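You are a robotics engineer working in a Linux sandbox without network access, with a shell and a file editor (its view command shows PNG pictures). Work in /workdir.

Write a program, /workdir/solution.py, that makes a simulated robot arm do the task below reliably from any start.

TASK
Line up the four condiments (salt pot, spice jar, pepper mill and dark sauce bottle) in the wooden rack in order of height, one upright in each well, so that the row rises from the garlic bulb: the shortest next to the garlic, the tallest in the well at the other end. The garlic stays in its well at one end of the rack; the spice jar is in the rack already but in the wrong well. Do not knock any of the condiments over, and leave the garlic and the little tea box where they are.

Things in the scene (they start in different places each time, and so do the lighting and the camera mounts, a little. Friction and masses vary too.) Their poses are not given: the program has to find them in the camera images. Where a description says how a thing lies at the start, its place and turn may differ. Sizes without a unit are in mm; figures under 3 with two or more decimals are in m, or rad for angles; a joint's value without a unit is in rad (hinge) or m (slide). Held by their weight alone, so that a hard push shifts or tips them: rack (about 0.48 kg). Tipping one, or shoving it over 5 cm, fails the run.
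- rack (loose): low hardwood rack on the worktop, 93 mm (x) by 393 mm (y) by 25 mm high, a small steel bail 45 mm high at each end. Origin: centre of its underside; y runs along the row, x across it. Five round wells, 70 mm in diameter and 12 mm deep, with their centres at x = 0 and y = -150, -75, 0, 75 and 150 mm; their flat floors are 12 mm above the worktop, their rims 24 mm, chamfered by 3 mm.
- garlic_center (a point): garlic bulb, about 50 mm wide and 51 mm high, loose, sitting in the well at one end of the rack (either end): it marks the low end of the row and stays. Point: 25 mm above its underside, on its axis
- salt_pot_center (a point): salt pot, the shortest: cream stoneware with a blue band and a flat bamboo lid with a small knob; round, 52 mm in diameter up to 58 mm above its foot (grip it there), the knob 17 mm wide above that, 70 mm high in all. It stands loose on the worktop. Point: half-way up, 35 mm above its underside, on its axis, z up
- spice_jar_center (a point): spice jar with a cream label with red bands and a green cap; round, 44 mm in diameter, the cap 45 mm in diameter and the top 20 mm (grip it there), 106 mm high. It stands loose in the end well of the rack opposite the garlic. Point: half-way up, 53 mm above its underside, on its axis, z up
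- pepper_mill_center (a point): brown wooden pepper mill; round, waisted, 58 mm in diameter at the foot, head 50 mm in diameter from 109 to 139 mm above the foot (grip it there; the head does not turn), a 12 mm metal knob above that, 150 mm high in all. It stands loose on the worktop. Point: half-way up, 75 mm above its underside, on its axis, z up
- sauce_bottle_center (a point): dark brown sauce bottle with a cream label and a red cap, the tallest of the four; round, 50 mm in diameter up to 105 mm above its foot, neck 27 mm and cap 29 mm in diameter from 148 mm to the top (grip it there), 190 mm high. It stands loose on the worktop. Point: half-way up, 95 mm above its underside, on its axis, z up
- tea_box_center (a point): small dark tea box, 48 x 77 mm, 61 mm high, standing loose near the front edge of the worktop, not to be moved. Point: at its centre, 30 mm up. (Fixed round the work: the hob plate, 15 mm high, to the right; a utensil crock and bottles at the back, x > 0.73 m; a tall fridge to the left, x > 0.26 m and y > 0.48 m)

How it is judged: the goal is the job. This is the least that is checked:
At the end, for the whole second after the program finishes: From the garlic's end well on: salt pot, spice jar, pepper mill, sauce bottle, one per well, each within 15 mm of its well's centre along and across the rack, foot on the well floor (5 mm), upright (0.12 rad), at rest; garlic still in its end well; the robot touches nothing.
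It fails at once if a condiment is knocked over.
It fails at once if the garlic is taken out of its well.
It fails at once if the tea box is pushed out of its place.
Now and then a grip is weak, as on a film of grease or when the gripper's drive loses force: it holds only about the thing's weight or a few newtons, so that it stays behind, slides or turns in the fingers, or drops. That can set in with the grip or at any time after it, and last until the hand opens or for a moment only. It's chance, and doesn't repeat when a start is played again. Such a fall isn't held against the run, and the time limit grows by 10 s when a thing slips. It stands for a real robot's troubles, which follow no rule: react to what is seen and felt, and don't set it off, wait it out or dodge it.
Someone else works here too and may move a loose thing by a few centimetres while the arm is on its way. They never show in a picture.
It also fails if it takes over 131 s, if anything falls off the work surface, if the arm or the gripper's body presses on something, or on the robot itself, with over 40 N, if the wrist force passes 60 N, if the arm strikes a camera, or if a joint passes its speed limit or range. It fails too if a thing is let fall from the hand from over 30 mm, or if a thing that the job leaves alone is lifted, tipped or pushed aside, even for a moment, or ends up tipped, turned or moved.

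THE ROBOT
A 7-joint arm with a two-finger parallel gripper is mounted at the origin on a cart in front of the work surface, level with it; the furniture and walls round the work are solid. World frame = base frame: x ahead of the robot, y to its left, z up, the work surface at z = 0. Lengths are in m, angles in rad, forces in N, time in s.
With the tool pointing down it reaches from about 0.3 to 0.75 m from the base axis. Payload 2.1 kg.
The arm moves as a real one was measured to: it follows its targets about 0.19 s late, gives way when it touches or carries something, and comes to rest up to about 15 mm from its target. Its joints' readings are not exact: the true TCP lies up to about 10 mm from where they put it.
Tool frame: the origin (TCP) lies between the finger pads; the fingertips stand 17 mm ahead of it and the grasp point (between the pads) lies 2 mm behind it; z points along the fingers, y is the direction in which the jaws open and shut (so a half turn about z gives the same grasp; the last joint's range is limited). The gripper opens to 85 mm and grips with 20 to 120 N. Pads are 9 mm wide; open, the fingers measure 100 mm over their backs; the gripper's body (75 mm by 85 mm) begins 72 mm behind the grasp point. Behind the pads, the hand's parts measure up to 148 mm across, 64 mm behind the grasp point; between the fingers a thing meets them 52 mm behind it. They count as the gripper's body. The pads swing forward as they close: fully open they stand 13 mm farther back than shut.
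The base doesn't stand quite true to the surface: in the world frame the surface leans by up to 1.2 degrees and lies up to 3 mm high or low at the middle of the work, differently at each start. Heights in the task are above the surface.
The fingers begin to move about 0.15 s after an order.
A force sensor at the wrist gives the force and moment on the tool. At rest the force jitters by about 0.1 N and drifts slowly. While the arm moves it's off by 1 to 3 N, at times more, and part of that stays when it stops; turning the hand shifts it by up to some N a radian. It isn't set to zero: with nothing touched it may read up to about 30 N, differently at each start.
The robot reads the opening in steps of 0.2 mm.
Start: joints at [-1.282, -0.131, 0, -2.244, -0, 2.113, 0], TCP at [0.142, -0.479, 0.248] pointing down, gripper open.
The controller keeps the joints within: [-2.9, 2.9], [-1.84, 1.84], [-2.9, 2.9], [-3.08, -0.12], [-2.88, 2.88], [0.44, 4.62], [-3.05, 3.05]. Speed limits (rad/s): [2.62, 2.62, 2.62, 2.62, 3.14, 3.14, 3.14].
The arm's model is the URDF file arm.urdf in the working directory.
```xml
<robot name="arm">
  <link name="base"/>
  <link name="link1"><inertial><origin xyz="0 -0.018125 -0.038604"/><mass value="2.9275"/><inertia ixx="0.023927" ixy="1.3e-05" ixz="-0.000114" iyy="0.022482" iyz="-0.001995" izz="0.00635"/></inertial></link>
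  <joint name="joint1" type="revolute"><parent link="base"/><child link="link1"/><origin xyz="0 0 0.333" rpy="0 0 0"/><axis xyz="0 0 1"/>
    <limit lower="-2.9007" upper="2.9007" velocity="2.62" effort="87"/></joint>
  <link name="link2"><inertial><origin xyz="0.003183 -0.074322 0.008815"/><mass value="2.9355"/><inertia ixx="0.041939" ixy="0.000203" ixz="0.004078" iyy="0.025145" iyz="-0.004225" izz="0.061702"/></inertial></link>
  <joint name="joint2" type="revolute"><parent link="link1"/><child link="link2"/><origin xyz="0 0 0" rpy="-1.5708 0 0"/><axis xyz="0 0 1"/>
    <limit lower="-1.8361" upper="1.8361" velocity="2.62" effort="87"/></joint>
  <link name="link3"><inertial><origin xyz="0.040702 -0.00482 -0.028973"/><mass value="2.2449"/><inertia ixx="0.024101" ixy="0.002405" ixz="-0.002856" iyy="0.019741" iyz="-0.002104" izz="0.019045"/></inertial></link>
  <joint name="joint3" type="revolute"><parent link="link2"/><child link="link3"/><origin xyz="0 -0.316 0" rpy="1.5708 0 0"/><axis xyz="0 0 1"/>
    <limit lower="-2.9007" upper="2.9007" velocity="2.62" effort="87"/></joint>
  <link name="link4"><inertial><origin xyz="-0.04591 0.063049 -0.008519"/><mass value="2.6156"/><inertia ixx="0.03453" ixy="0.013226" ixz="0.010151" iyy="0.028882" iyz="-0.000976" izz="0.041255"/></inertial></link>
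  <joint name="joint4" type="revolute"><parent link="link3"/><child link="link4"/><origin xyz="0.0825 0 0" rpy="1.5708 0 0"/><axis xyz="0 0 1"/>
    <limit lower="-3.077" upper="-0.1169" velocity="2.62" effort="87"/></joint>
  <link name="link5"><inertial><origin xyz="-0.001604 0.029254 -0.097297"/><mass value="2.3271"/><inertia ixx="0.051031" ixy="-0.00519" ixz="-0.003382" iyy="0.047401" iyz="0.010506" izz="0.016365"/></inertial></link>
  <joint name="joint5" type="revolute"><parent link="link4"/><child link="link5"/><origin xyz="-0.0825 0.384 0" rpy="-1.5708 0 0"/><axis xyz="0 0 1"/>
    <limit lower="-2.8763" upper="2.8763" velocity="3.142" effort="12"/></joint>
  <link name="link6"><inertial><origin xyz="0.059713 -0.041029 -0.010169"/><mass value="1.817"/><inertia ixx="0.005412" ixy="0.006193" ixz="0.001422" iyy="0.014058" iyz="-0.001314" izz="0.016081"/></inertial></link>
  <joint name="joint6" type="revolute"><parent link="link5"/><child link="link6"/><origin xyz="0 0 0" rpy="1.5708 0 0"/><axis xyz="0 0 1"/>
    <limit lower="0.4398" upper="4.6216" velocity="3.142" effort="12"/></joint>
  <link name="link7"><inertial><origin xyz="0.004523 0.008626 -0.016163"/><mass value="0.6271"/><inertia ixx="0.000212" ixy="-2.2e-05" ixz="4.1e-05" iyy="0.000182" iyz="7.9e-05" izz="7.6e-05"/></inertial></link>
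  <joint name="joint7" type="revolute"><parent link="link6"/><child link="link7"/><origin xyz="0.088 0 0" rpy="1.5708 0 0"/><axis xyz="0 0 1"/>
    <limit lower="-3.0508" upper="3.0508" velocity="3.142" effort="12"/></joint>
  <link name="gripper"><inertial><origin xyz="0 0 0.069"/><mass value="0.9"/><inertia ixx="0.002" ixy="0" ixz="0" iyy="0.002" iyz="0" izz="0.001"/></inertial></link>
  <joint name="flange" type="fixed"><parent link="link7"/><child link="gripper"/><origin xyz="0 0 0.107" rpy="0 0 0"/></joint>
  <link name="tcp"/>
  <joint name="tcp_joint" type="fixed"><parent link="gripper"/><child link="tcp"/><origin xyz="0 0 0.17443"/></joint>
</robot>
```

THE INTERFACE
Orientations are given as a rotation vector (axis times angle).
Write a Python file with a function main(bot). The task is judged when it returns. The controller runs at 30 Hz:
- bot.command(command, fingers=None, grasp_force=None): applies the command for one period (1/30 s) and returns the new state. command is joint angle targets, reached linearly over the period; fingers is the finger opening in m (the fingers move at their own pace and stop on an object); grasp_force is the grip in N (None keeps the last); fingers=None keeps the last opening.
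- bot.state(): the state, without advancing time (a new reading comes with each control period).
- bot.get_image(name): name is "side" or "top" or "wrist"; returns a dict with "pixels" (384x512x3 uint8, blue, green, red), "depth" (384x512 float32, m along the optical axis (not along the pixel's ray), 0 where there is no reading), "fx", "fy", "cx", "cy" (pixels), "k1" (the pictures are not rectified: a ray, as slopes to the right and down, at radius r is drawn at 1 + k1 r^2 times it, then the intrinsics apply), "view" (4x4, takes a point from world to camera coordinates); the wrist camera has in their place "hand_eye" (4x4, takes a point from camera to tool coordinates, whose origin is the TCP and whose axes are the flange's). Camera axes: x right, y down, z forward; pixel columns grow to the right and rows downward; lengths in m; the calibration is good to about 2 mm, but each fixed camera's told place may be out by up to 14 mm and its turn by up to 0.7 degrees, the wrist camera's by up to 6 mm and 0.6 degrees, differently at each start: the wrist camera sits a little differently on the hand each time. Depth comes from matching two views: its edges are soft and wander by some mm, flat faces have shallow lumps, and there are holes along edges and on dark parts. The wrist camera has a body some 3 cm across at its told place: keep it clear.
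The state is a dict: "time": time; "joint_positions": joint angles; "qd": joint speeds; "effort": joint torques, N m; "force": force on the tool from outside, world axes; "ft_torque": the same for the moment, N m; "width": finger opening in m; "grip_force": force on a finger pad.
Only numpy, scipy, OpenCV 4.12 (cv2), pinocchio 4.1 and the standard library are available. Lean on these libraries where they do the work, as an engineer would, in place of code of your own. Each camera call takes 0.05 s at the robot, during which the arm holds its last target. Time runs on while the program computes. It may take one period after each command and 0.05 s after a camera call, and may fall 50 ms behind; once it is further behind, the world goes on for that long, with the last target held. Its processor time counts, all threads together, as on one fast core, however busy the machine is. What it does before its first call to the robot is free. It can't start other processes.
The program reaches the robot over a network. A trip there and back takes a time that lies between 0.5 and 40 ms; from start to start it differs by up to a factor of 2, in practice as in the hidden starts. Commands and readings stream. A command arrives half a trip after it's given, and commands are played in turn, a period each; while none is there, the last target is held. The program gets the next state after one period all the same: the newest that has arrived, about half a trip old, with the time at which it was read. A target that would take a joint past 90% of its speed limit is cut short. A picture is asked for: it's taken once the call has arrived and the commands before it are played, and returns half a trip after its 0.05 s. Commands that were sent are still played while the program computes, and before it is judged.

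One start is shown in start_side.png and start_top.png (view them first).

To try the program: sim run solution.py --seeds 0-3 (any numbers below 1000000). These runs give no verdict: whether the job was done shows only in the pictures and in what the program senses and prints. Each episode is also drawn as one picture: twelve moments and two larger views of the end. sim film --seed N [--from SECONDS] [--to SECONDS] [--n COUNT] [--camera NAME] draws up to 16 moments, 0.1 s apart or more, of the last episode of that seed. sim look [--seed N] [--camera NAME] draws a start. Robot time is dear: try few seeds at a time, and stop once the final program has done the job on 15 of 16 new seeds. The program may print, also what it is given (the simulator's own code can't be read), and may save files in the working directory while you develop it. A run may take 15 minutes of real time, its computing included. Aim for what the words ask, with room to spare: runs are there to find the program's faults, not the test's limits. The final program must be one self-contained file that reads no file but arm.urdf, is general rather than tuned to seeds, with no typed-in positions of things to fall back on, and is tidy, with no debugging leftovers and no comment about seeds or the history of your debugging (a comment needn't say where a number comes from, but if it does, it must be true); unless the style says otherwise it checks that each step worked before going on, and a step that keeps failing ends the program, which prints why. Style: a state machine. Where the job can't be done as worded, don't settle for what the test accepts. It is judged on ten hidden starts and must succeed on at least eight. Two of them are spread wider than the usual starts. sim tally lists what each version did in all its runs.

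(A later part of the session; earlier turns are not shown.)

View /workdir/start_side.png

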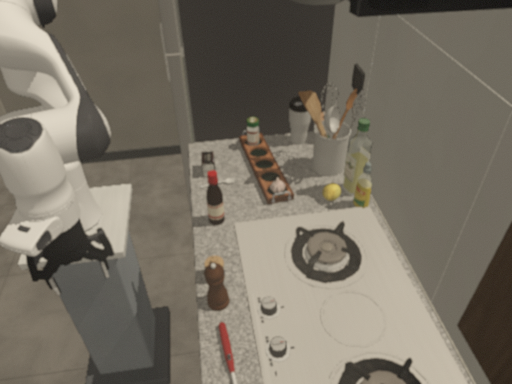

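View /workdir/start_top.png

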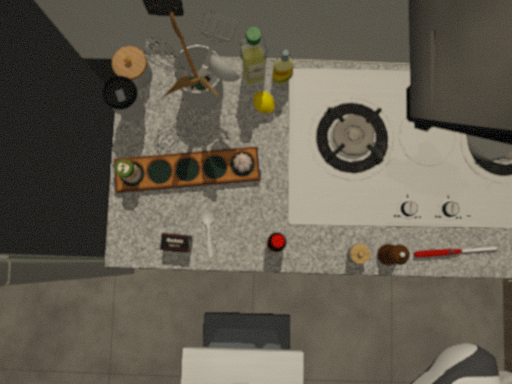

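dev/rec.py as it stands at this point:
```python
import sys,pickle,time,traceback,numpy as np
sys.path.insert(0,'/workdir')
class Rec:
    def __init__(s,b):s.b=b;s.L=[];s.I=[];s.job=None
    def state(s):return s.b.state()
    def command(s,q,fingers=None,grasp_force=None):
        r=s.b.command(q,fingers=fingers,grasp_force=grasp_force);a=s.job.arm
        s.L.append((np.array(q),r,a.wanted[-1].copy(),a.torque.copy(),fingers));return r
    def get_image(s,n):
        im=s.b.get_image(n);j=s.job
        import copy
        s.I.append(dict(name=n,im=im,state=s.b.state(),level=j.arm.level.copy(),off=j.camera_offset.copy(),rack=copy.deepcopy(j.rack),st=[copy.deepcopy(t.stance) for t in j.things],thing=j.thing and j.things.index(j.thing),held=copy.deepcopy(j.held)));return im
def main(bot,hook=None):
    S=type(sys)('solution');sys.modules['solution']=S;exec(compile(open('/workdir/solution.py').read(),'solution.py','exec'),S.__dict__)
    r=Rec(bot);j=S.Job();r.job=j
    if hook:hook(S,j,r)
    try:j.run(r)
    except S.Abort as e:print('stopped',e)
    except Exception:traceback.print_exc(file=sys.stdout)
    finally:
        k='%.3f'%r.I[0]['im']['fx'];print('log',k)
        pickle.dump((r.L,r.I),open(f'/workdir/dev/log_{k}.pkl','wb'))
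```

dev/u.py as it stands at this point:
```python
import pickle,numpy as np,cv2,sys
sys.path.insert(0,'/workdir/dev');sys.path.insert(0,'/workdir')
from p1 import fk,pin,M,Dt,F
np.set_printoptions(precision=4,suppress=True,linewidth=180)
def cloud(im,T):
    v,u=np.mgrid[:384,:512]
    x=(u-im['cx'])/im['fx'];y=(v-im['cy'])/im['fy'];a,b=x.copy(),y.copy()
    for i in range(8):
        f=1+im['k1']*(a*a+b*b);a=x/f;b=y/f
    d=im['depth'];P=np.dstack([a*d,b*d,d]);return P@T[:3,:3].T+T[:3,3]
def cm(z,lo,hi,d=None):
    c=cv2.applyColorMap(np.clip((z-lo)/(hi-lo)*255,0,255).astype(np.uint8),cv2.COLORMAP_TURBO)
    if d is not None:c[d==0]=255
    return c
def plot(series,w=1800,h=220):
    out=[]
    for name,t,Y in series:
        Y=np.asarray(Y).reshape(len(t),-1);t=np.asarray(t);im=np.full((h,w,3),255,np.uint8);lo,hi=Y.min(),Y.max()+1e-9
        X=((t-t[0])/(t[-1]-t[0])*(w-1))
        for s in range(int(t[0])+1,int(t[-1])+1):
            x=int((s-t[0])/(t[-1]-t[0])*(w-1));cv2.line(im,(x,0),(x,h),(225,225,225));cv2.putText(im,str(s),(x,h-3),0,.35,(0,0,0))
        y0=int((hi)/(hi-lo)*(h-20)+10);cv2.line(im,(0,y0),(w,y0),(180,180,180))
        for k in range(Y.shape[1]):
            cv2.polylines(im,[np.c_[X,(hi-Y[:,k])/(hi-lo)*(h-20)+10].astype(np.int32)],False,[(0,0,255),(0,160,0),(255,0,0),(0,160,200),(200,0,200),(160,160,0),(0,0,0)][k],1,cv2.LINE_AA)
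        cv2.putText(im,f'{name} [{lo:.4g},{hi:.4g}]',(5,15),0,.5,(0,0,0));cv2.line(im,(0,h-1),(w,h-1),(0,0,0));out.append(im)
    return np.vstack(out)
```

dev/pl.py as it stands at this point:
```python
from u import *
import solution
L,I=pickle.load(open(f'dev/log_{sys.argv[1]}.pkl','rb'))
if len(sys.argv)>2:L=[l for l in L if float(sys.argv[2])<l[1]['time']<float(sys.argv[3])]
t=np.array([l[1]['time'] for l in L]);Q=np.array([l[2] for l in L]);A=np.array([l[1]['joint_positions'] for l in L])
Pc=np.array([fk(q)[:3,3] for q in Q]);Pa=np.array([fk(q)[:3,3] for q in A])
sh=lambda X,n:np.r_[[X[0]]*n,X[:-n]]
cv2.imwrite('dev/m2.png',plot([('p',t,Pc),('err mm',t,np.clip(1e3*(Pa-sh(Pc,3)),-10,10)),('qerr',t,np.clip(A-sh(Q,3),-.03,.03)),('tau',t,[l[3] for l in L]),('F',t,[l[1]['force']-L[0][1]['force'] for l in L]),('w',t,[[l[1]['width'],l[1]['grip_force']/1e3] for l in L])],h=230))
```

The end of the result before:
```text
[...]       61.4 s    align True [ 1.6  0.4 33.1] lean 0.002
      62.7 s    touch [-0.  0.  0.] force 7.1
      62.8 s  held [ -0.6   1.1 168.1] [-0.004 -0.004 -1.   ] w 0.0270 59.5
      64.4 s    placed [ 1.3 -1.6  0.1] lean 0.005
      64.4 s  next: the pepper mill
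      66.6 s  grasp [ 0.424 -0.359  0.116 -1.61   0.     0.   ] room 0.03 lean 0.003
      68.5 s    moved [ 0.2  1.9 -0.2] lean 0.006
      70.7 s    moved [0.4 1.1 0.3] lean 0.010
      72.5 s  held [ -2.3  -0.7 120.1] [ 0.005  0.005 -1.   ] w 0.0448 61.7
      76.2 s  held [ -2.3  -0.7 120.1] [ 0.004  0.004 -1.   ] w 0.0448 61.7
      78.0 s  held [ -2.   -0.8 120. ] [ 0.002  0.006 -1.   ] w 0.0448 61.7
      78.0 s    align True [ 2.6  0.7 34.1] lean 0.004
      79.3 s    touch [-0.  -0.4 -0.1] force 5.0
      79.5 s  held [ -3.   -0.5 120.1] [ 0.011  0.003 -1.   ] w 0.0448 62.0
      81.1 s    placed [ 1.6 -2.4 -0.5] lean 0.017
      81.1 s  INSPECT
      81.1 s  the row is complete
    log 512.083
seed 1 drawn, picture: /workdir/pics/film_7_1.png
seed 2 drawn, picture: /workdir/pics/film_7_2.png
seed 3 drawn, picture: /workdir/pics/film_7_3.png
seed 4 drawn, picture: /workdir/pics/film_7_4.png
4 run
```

```bash
cd /workdir; rm dev/log_*; python - <<'E'
s=open('dev/rec.py').read()
s=s[:s.index("        k='%.3f'")]+'''        import cv2,zlib
        k='%04d'%(zlib.crc32(r.I[0]['im']['view'].tobytes())%10000);print('log',k)
        for x in r.I:
            x['im']=dict(x['im']);x['im']['depth']=(np.minimum(x['im']['depth'],3.2)*2e4+.5).astype(np.uint16)
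        import os;os.makedirs(f'/workdir/dev/log_{k}',exist_ok=True)
        for f in os.listdir(f'/workdir/dev/log_{k}'):os.remove(f'/workdir/dev/log_{k}/'+f)
        pickle.dump(r.L,open(f'/workdir/dev/log_{k}/L','wb'))
        for i,x in enumerate(r.I):pickle.dump(x,open(f'/workdir/dev/log_{k}/I{i:03d}','wb'))
'''
open('dev/rec.py','w').write(s)
open('dev/u.py','a').write('''
import glob,solution as S
def load(k):
    L=pickle.load(open(f'/workdir/dev/log_{k}/L','rb'));I=[pickle.load(open(f,'rb')) for f in sorted(glob.glob(f'/workdir/dev/log_{k}/I*'))]
    for x in I:x['im']['depth']=x['im']['depth'].astype(np.float32)/2e4
    return L,I
class Replay:
    def __init__(s,x):s.x=x
    def get_image(s,n):return s.x['im']
    def state(s):return s.x['state']
def job_at(x,j=None):
    import copy
    j=j or S.Job();j.bot=Replay(x);j.arm.connect(j.bot);j.arm.level=x['level'];j.arm.rebase();j.camera_offset=x['off'];j.rack=copy.deepcopy(x['rack']);j.held=copy.deepcopy(x['held'])
    for t,st in zip(j.things,x['st']):t.stance=copy.deepcopy(st)
    j.thing=None if x['thing'] is None else j.things[x['thing']]
    return j
''')
for f in('pl','ims'):
    s=open(f'dev/{f}.py').read().replace("pickle.load(open(f'dev/log_{sys.argv[1]}.pkl','rb'))","load(sys.argv[1])");open(f'dev/{f}.py','w').write(s)
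E
sim run dev/rec.py --seeds 1 > dev/out.txt; grep -E "seed|peaks|log|align|slip" dev/out.txt; k=$(awk '/ log /{print $2}' dev/out.txt); python dev/pl.py $k 0 35
cat > dev/t2.py <<'E'
from u import *
L,I=load(sys.argv[1]);o=[]
for i,x in enumerate(I):
    if x['name']!='wrist' or i<6:continue
    j=job_at(x);v=j.look()
    if np.linalg.norm(j.arm.pose[:2]-j.rack.centre[:2])>.25:continue
    r,sc=S.search_rack(v,j.rack.centre,.06,j.rack.heading+np.radians([0,-4,4,-8,8,-12,12]));f=S.refine_rack(v,r)
    print(i,round(x['state']['time'],1),round(sc,4),r.centre-j.rack.centre,f and (f.centre-j.rack.centre,round(f.heading-j.rack.heading,4)))
    if f is None or sc<.004:
        p=v.pixels.copy();q=p.copy();q[S.is_wood(p)]=(0,120,255);q[S.is_felt(p)]=(0,255,0);o.append(np.hstack([p,q,cm(v.height(v.points),0,.04,v.valid)]))
if o:cv2.imwrite('dev/m.png',np.vstack(o[:4]))
E
python dev/t2.py $k
```

View /workdir/dev/m.png

View /workdir/dev/m2.png

```text
seed 1: ran (84.38 s, 1.13 s of it while the program computed)
  peaks (forces smoothed over 0.04 s; joint_speed as a share of its limit): {'wrist_N': 6.38, 'joint_speed': 0.47}
       9.7 s  the spice jar has slipped in the fingers
       9.7 s    align True [-1.   5.7 -0.3] lean 0.023
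      10.2 s  the spice jar has slipped in the fingers
      10.3 s    align True [0.4 1.3 4.9] lean 0.021
      21.7 s    align True [ 0.7  2.9 30.4] lean 0.005
      23.4 s    align True [ 0.5 -0.2 18.7] lean 0.004
      34.8 s    align False [ 1.8  0.5 33.4] lean 0.004
      53.0 s    align True [-0.6  1.6 35. ] lean 0.011
      65.0 s  the sauce bottle has slipped in the fingers
      65.1 s    align False [ 0.3  0.2 36.6] lean 0.005
      79.9 s    align False [ 1.   1.2 32. ] lean 0.003
    log 0820
seed 1 drawn, picture: /workdir/pics/film_8_1.png
6 4.7 0.0108 [ 0.0016 -0.0037 -0.0018] (array([ 0.0016, -0.0013, -0.0018]), np.float64(-0.0067))
7 6.8 0.0101 [-0.0016  0.0037 -0.0001] (array([-0.0014,  0.0026, -0.0001]), np.float64(0.0053))
8 8.8 0.0094 [-0.0016  0.0037  0.0001] (array([-0.0024,  0.0037,  0.0001]), np.float64(0.0117))
9 9.7 0.0092 [-0.0016  0.0037 -0.0001] (array([-0.0021,  0.0036, -0.0001]), np.float64(0.0091))
10 9.7 0.009 [-0.0016  0.0037 -0.0001] (array([-0.002 ,  0.0038, -0.0001]), np.float64(0.008))
11 10.2 0.0093 [ 0.      0.     -0.0001] (array([-0.0008,  0.    , -0.0001]), np.float64(0.0013))
12 10.3 0.0094 [0.     0.     0.0001] (array([ 0.    , -0.0002,  0.0001]), np.float64(-0.0015))
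13 11.0 0.0089 [ 0.      0.     -0.0001] (array([-0.0002,  0.0006, -0.0001]), np.float64(0.0039))
14 12.6 0.0102 [ 0.      0.     -0.0001] (array([ 0.0005, -0.0006, -0.0001]), np.float64(-0.002))
15 13.8 0.0109 [ 0.0016 -0.0037  0.0001] (array([ 0.0015, -0.0027,  0.0001]), np.float64(-0.0033))
16 15.9 0.01 [-0.0016  0.0037  0.    ] (array([-0.0013,  0.0025,  0.    ]), np.float64(0.0033))
17 17.9 0.0093 [-0.0016  0.0037 -0.0001] (array([-0.0024,  0.0034, -0.0001]), np.float64(0.0098))
18 19.5 0.0102 [-0.0016  0.0037 -0.0001] (array([-0.0014,  0.0029, -0.0001]), np.float64(0.0034))
19 21.7 0.0117 [0.     0.     0.0032] (array([-0.0018,  0.0019,  0.0032]), np.float64(0.0006))
20 23.4 0.0118 [0. 0. 0.] (array([-0.0001,  0.0002,  0.    ]), np.float64(0.0021))
21 24.5 0.011 [ 0.      0.     -0.0002] (array([-0.0003, -0.0002, -0.0002]), np.float64(-0.0011))
22 26.0 0.0173 [ 0.      0.     -0.0003] (array([ 0.0002, -0.0013, -0.0003]), np.float64(0.0019))
23 27.4 0.0174 [ 0.0016 -0.0037 -0.0004] (array([ 0.0017, -0.0044, -0.0004]), np.float64(-0.0062))
24 28.8 0.0164 [ 0.0016 -0.0037 -0.0004] (array([ 0.0012, -0.0029, -0.0004]), np.float64(-0.0021))
25 31.1 0.0124 [ 0.0016 -0.0037 -0.0004] (array([ 0.    , -0.0013, -0.0004]), np.float64(0.0007))
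26 32.8 0.0157 [ 0.0016 -0.0037 -0.0003] (array([ 0.0007, -0.0025, -0.0003]), np.float64(-0.0003))
27 34.8 0.0081 [ 0.     0.    -0.001] None
28 36.4 0.0077 [-0.0016  0.0037 -0.0012] (array([-0.0001,  0.0026, -0.0012]), np.float64(-0.0052))
29 38.1 0.0121 [ 0.      0.     -0.0013] (array([ 0.0009, -0.0001, -0.0013]), np.float64(-0.0036))
34 49.6 0.0074 [-0.0016  0.0037  0.0024] (array([-0.0027,  0.0038,  0.0024]), np.float64(0.0069))
35 53.0 0.0058 [0.     0.     0.0004] (array([ 0.0003, -0.0001,  0.0004]), np.float64(-0.0067))
36 54.5 0.0056 [ 0.      0.     -0.0004] (array([-0.0009,  0.0011, -0.0004]), np.float64(0.0021))
37 56.1 0.0072 [ 0.      0.     -0.0004] (array([-0.0003,  0.0009, -0.0004]), np.float64(-0.001))
50 78.2 0.0075 [ 0.0052 -0.0021 -0.0023] (array([ 0.0045, -0.0058, -0.0023]), np.float64(-0.0014))
51 79.9 0.0044 [-0.0016  0.0037 -0.0005] None
52 81.4 0.0032 [-0.0016  0.0037 -0.0006] (array([ 0.0012,  0.0026, -0.0006]), np.float64(-0.0097))
53 82.9 0.0052 [-0.0016  0.0037 -0.0006] None
```

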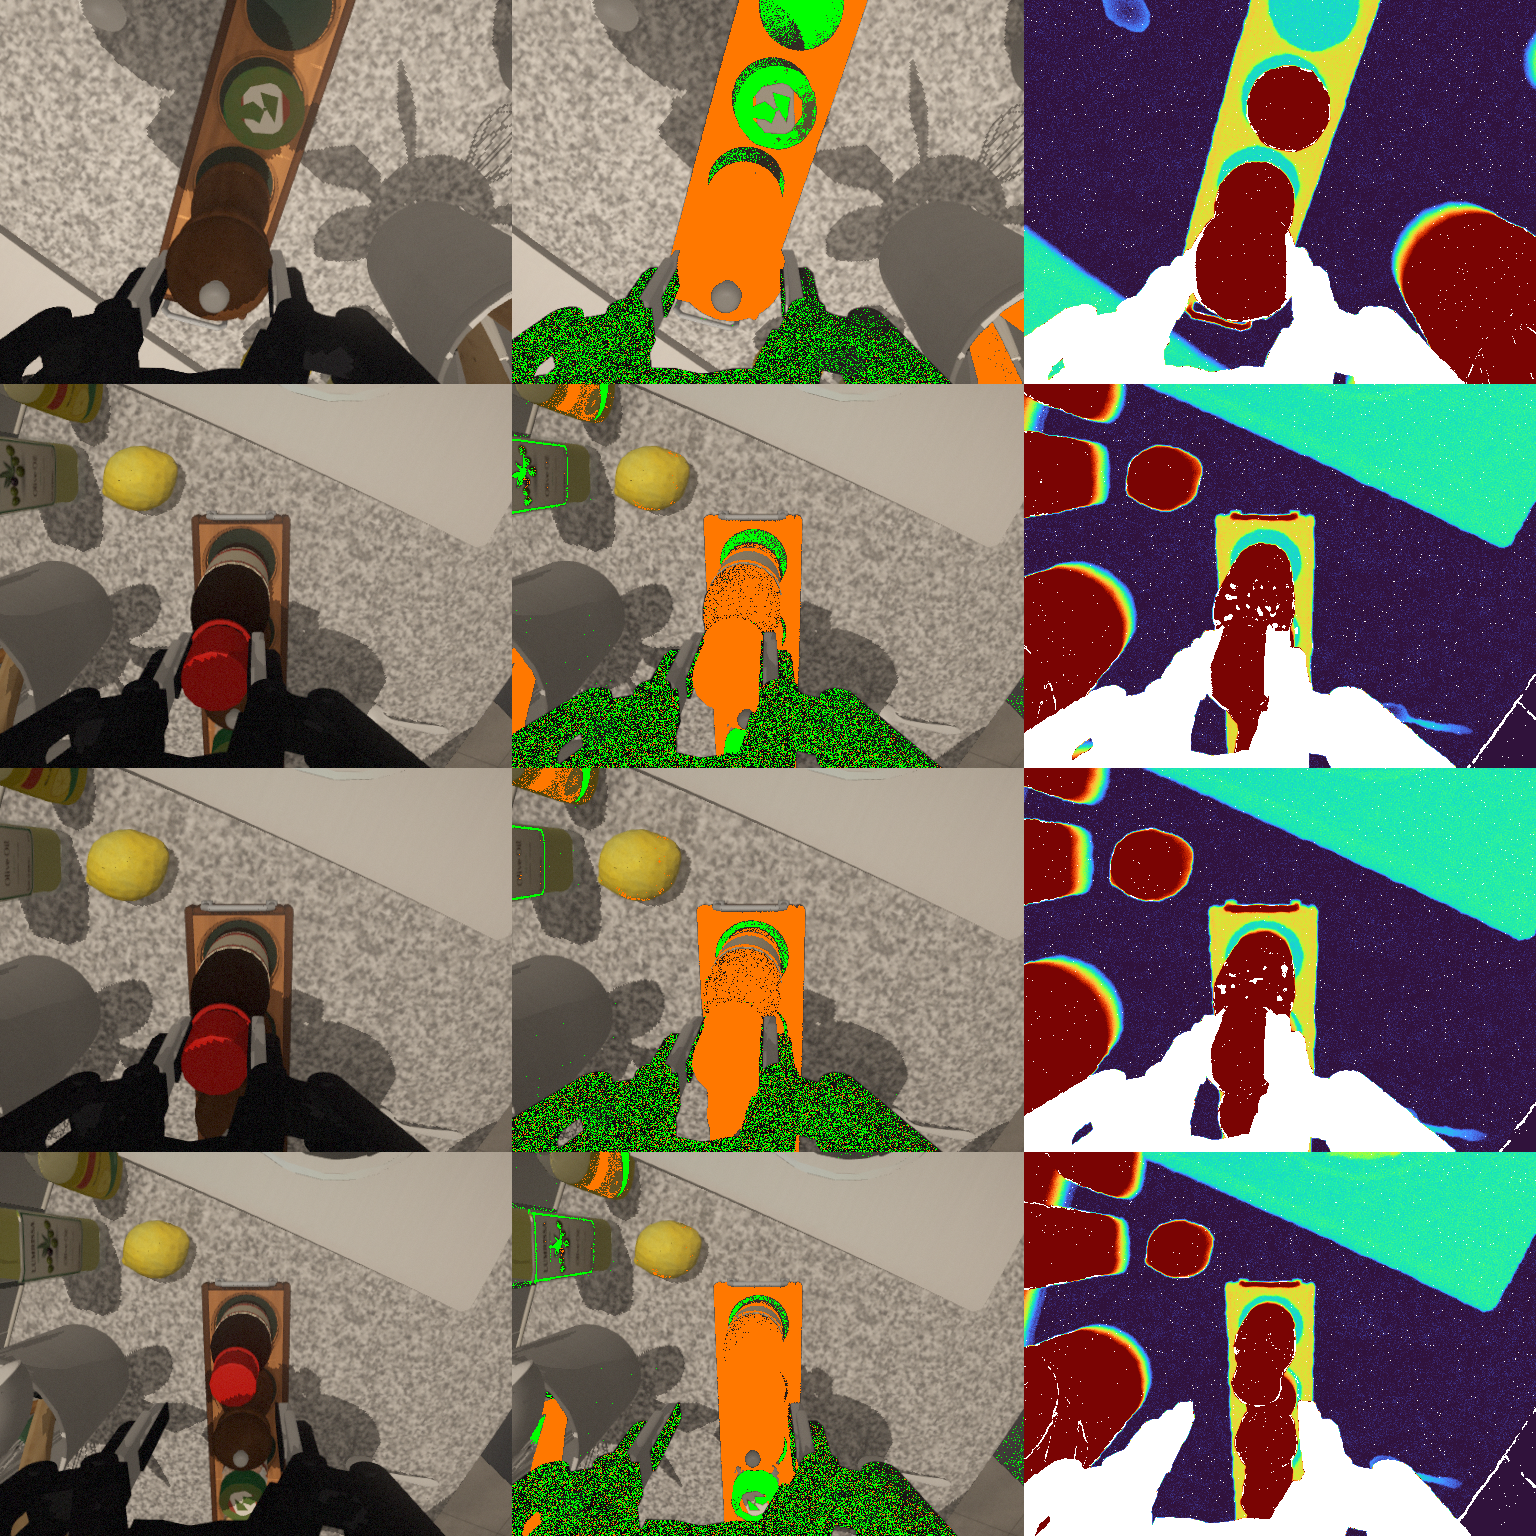

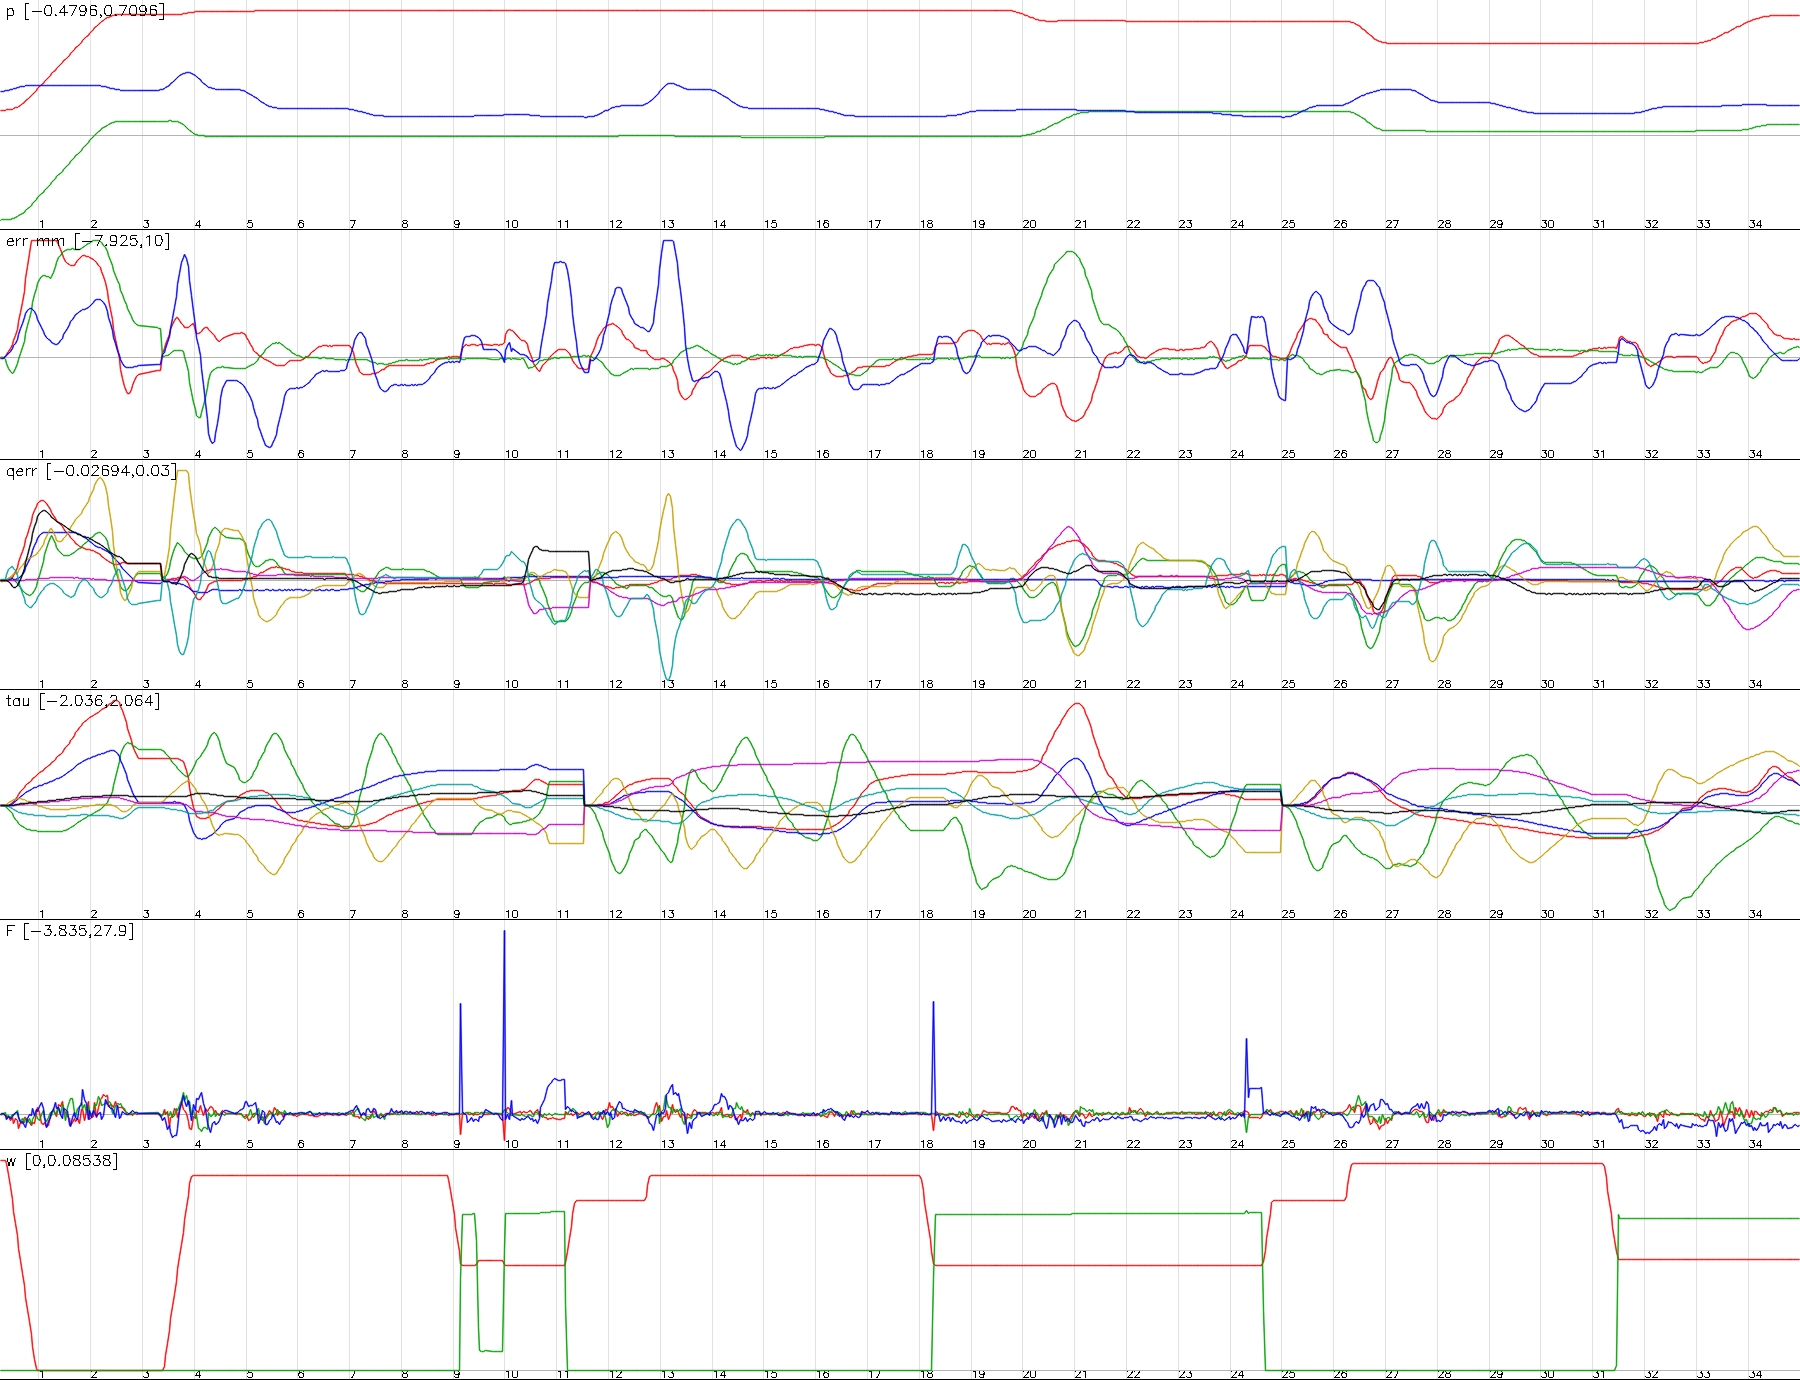

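```bash
cd /workdir; awk '$1>61 && $1<72' dev/out.txt; python dev/pl.py 0820 61 69; cat > dev/t3.py <<'E'
from u import *
L,I=load(sys.argv[1]);imgs=[np.full((1000,330,3),255,np.uint8) for _ in range(4)];RZ=[[] for _ in range(4)]
for i,x in enumerate(I):
    if x['name']!='wrist' or i<6 or x['state']['grip_force']>1:continue
    j=job_at(x);v=j.look();t=j.thing;k=x['thing']
    if not j.track(v,t):continue
    n=S.unit(np.r_[-v.plane[:2],1]);P,_=v.select(t.stance.foot,.04);P=P[np.abs(t.distance(P,t.stance))<.004];P=P[v.height(P)>.03 if j.rack.covers(t.stance.foot[:2]) else v.height(P)>.004].astype(float)
    c=t.stance.at(t.grip_height)-t.grip_height*n
    o=P-c;z=o@n;RZ[k].append(np.c_[np.sqrt((o*o).sum(1)-z*z),z])
    print(i,t.name,(j.arm.tool()[:3,:3].T@(t.stance.axis-n)).round(3),round(v.height(t.stance.foot)*1e3,1),round(S.agreement(v,t,t.stance),3))
for k,t in enumerate(j.things):
    img=imgs[k]
    for z in range(0,200,10):cv2.line(img,(0,980-z*5),(330,980-z*5),(220,220,220));cv2.putText(img,str(z),(300,980-z*5),0,.4,0)
    for x in range(0,40,5):cv2.line(img,(x*10,0),(x*10,1000),(220,220,220))
    for rr,z in S.thin(np.vstack(RZ[k]),12000):cv2.circle(img,(int(rr*1e4),int(980-z*5e3)),0,(200,0,0))
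    cv2.polylines(img,[np.c_[t.outline[:,0]*1e4,980-t.outline[:,1]*5e3].astype(np.int32)],False,(0,0,255))
cv2.imwrite('dev/m.png',np.hstack(imgs))
E
python dev/t3.py 0820
```

View /workdir/dev/m.png

View /workdir/dev/m2.png

```text
      63.2 s    moved [ 0.2  0.8 -0.2] lean 0.011
      63.7 s  LIFT
      64.8 s  CARRY
      64.8 s  held [  1.5   0.2 173.9] [-0.002 -0.001 -1.   ] w 0.0267 61.9
      64.8 s  RECOVER
      65.0 s  held [1.700e+00 1.000e-01 1.738e+02] [-0.003 -0.001 -1.   ] w 0.0267 61.9
      65.0 s  the sauce bottle has slipped in the fingers
      65.0 s  resting place None [ 0.42322858 -0.39702451  0.        ]
      65.0 s  ALIGN
      65.1 s  held [  1.7   0.5 173.8] [-0.004 -0.003 -1.   ] w 0.0267 61.9
      65.1 s    align False [ 0.3  0.2 36.6] lean 0.005
      65.1 s  LOWER
      66.5 s    touch [ 1.   0.9 -4.5] force 3.9
      66.7 s  held [  2.6   0.  173.8] [-0.008 -0.    -1.   ] w 0.0267 62.6
      66.7 s  RELEASE
      68.2 s    placed [-279.4 -393.7  -18.5] lean 0.014
      68.2 s  CHOOSE
      68.2 s  next: the sauce bottle
      68.2 s  APPROACH
      68.9 s  GRASP
      68.9 s  grasp [ 0.427 -0.398  0.163  1.955  0.     0.   ] room 0.03 lean 0.014
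      70.6 s    moved [ 0.3  0.5 -0.1] lean 0.013
6 spice jar [ 0.016 -0.003  0.   ] 11.6 0.996
7 spice jar [ 0.021 -0.     0.   ] 11.6 0.999
8 spice jar [ 0.023 -0.003  0.   ] 11.5 0.998
14 spice jar [0.02  0.002 0.001] 11.4 0.999
15 spice jar [ 0.014 -0.003  0.   ] 11.4 0.996
16 spice jar [0.02  0.001 0.   ] 11.5 0.999
17 spice jar [0.02  0.003 0.   ] 11.6 1.0
22 spice jar [0.019 0.006 0.001] 11.5 0.997
23 pepper mill [-0.021 -0.004  0.   ] -0.6 0.997
24 pepper mill [-0.02   0.001  0.   ] -0.6 0.998
25 pepper mill [-0.016 -0.002  0.   ] -0.4 0.999
29 pepper mill [-0.02  -0.001  0.   ] 11.3 0.999
30 salt pot [ 0.008  0.009 -0.   ] -0.2 0.978
31 salt pot [ 0.    -0.005  0.   ] -0.1 0.995
32 salt pot [ 0.007 -0.001  0.   ] -0.0 0.992
37 salt pot [-0.002  0.002  0.   ] 11.9 0.995
38 sauce bottle [-0.003 -0.     0.   ] -0.2 0.985
39 sauce bottle [-0.004  0.002  0.   ] -0.4 0.994
40 sauce bottle [0.005 0.003 0.   ] -0.3 0.991
45 sauce bottle [-0.004  0.004  0.   ] -0.3 0.99
46 sauce bottle [-0.005  0.002  0.   ] -0.3 0.989
47 sauce bottle [-0.003  0.002  0.   ] -0.4 0.989
48 sauce bottle [0.003 0.004 0.   ] -0.3 0.993
53 sauce bottle [-0.001  0.     0.   ] 11.5 0.989
```

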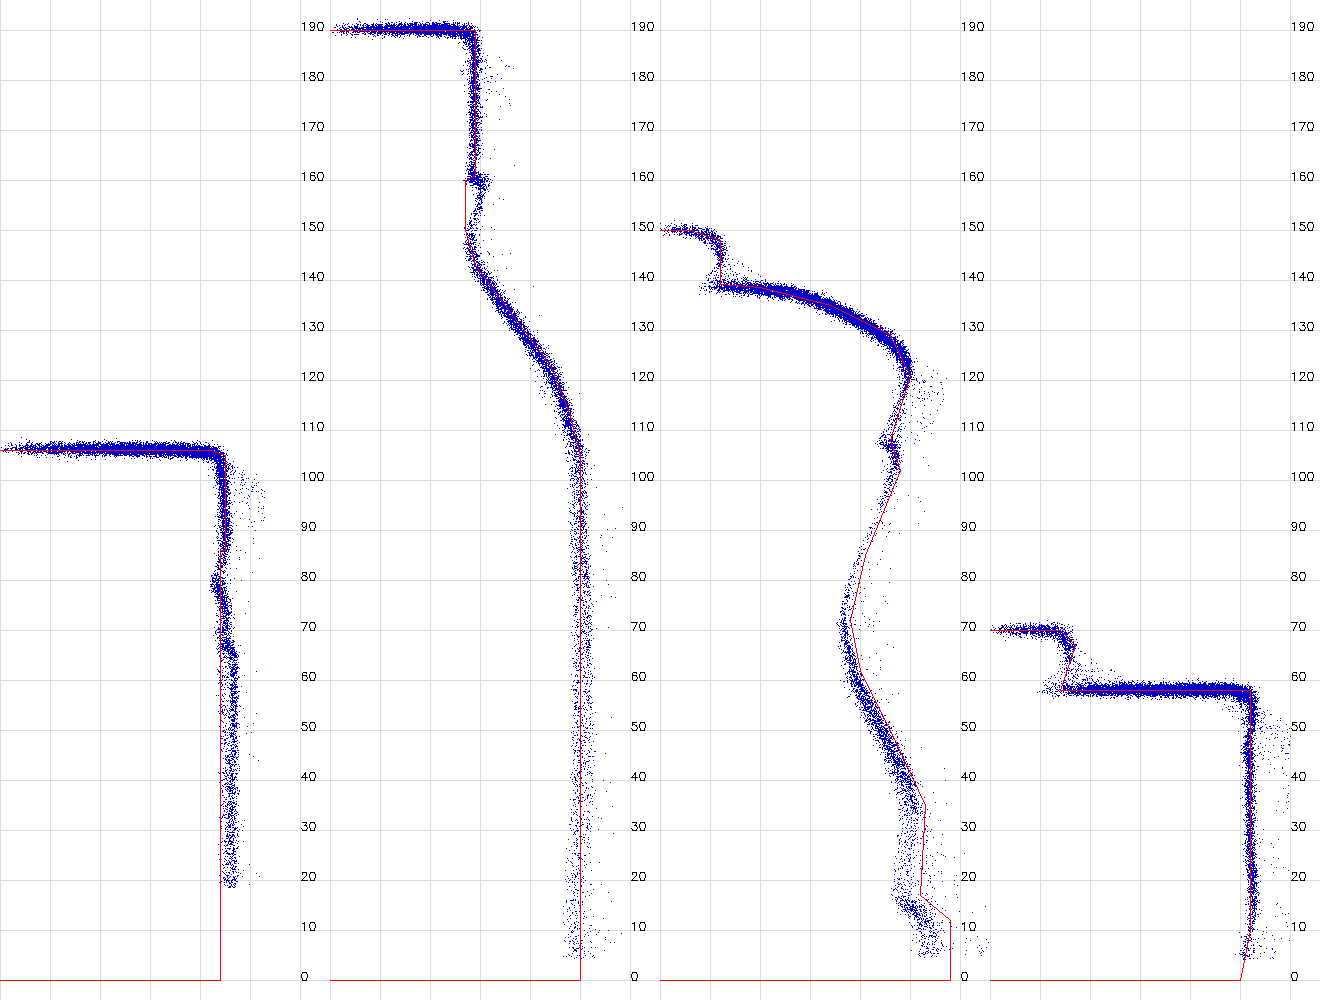

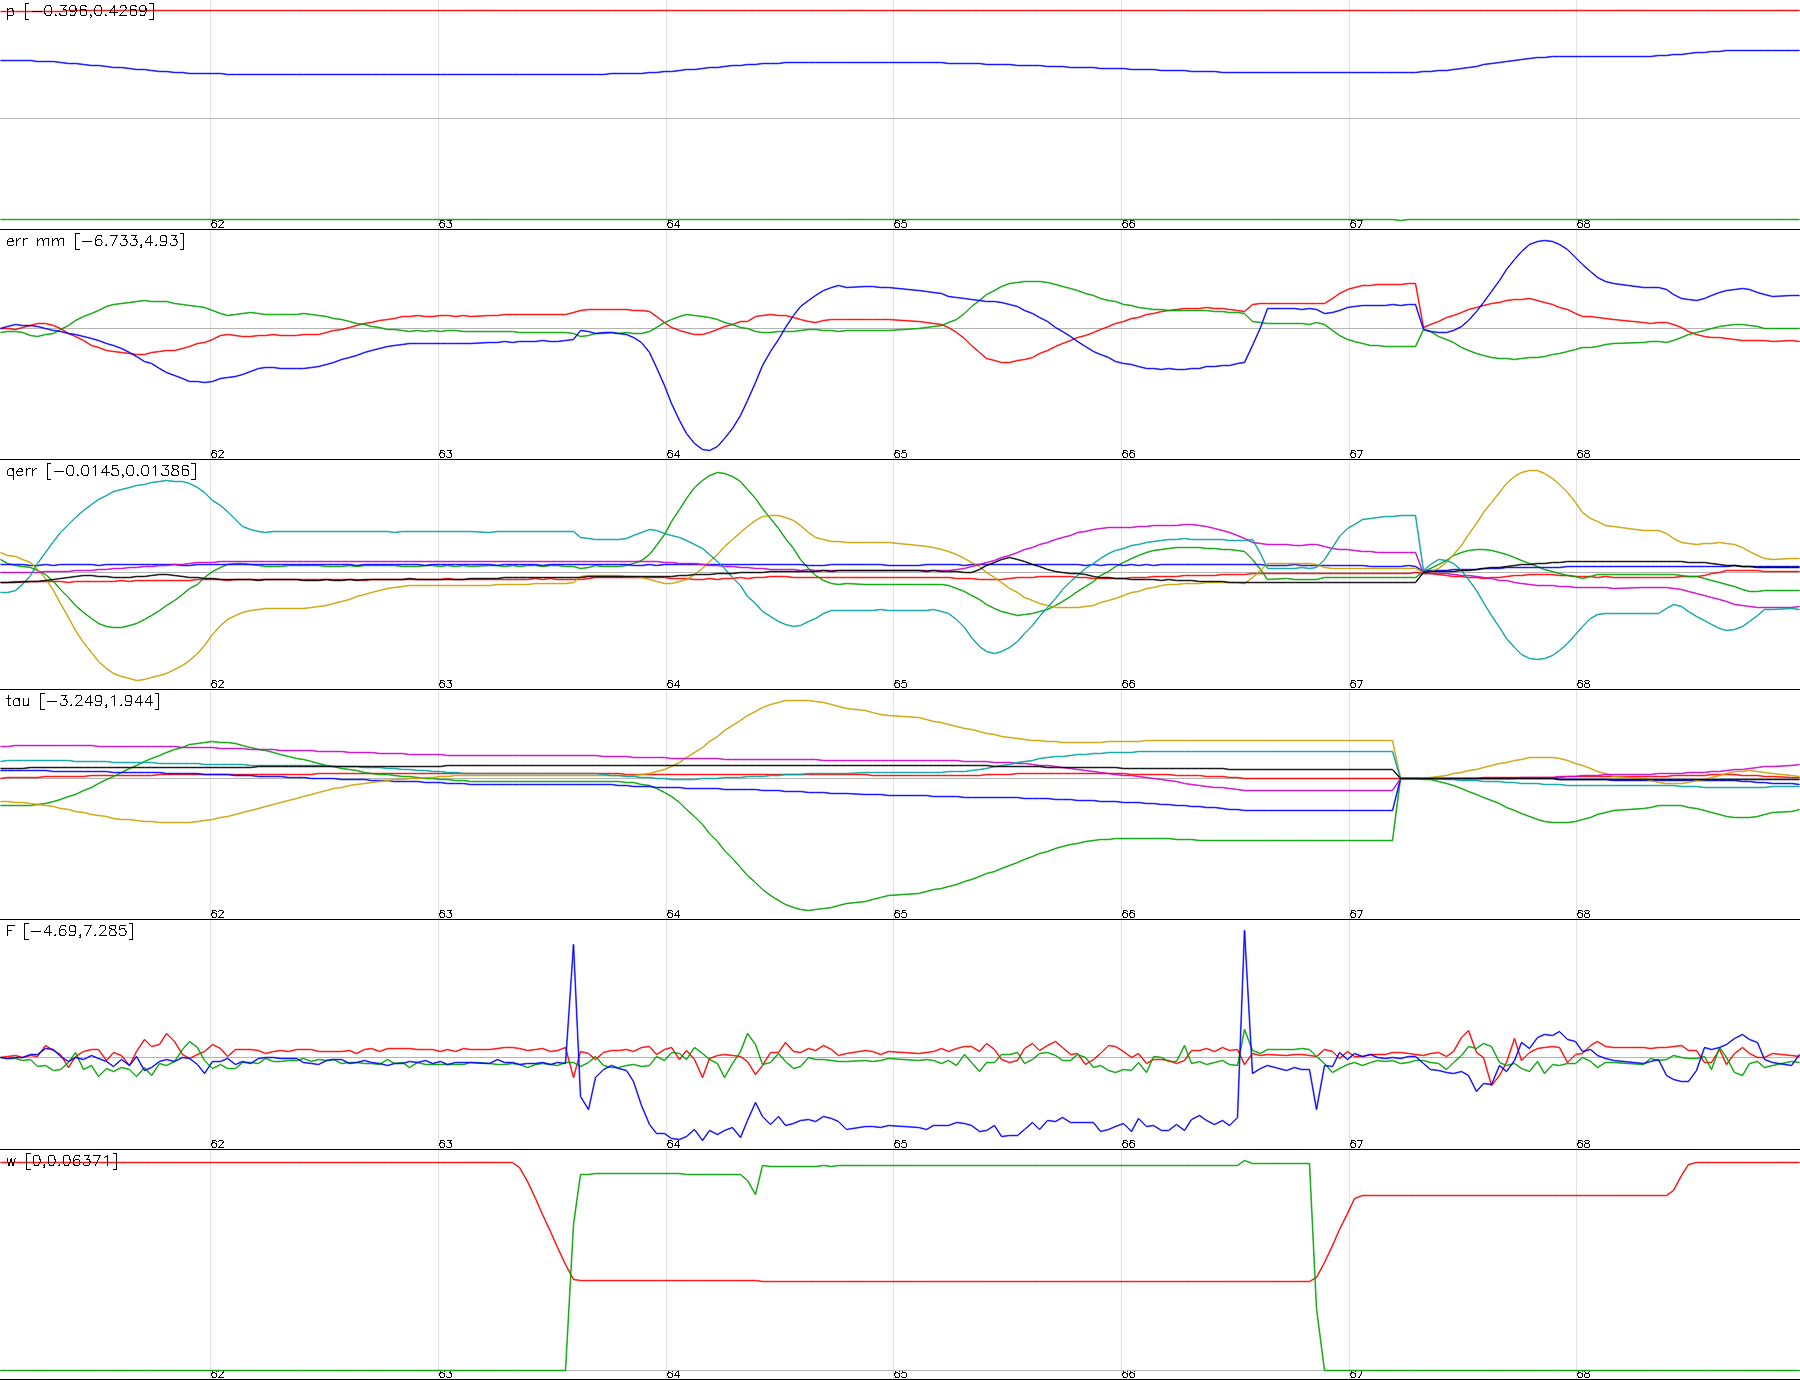

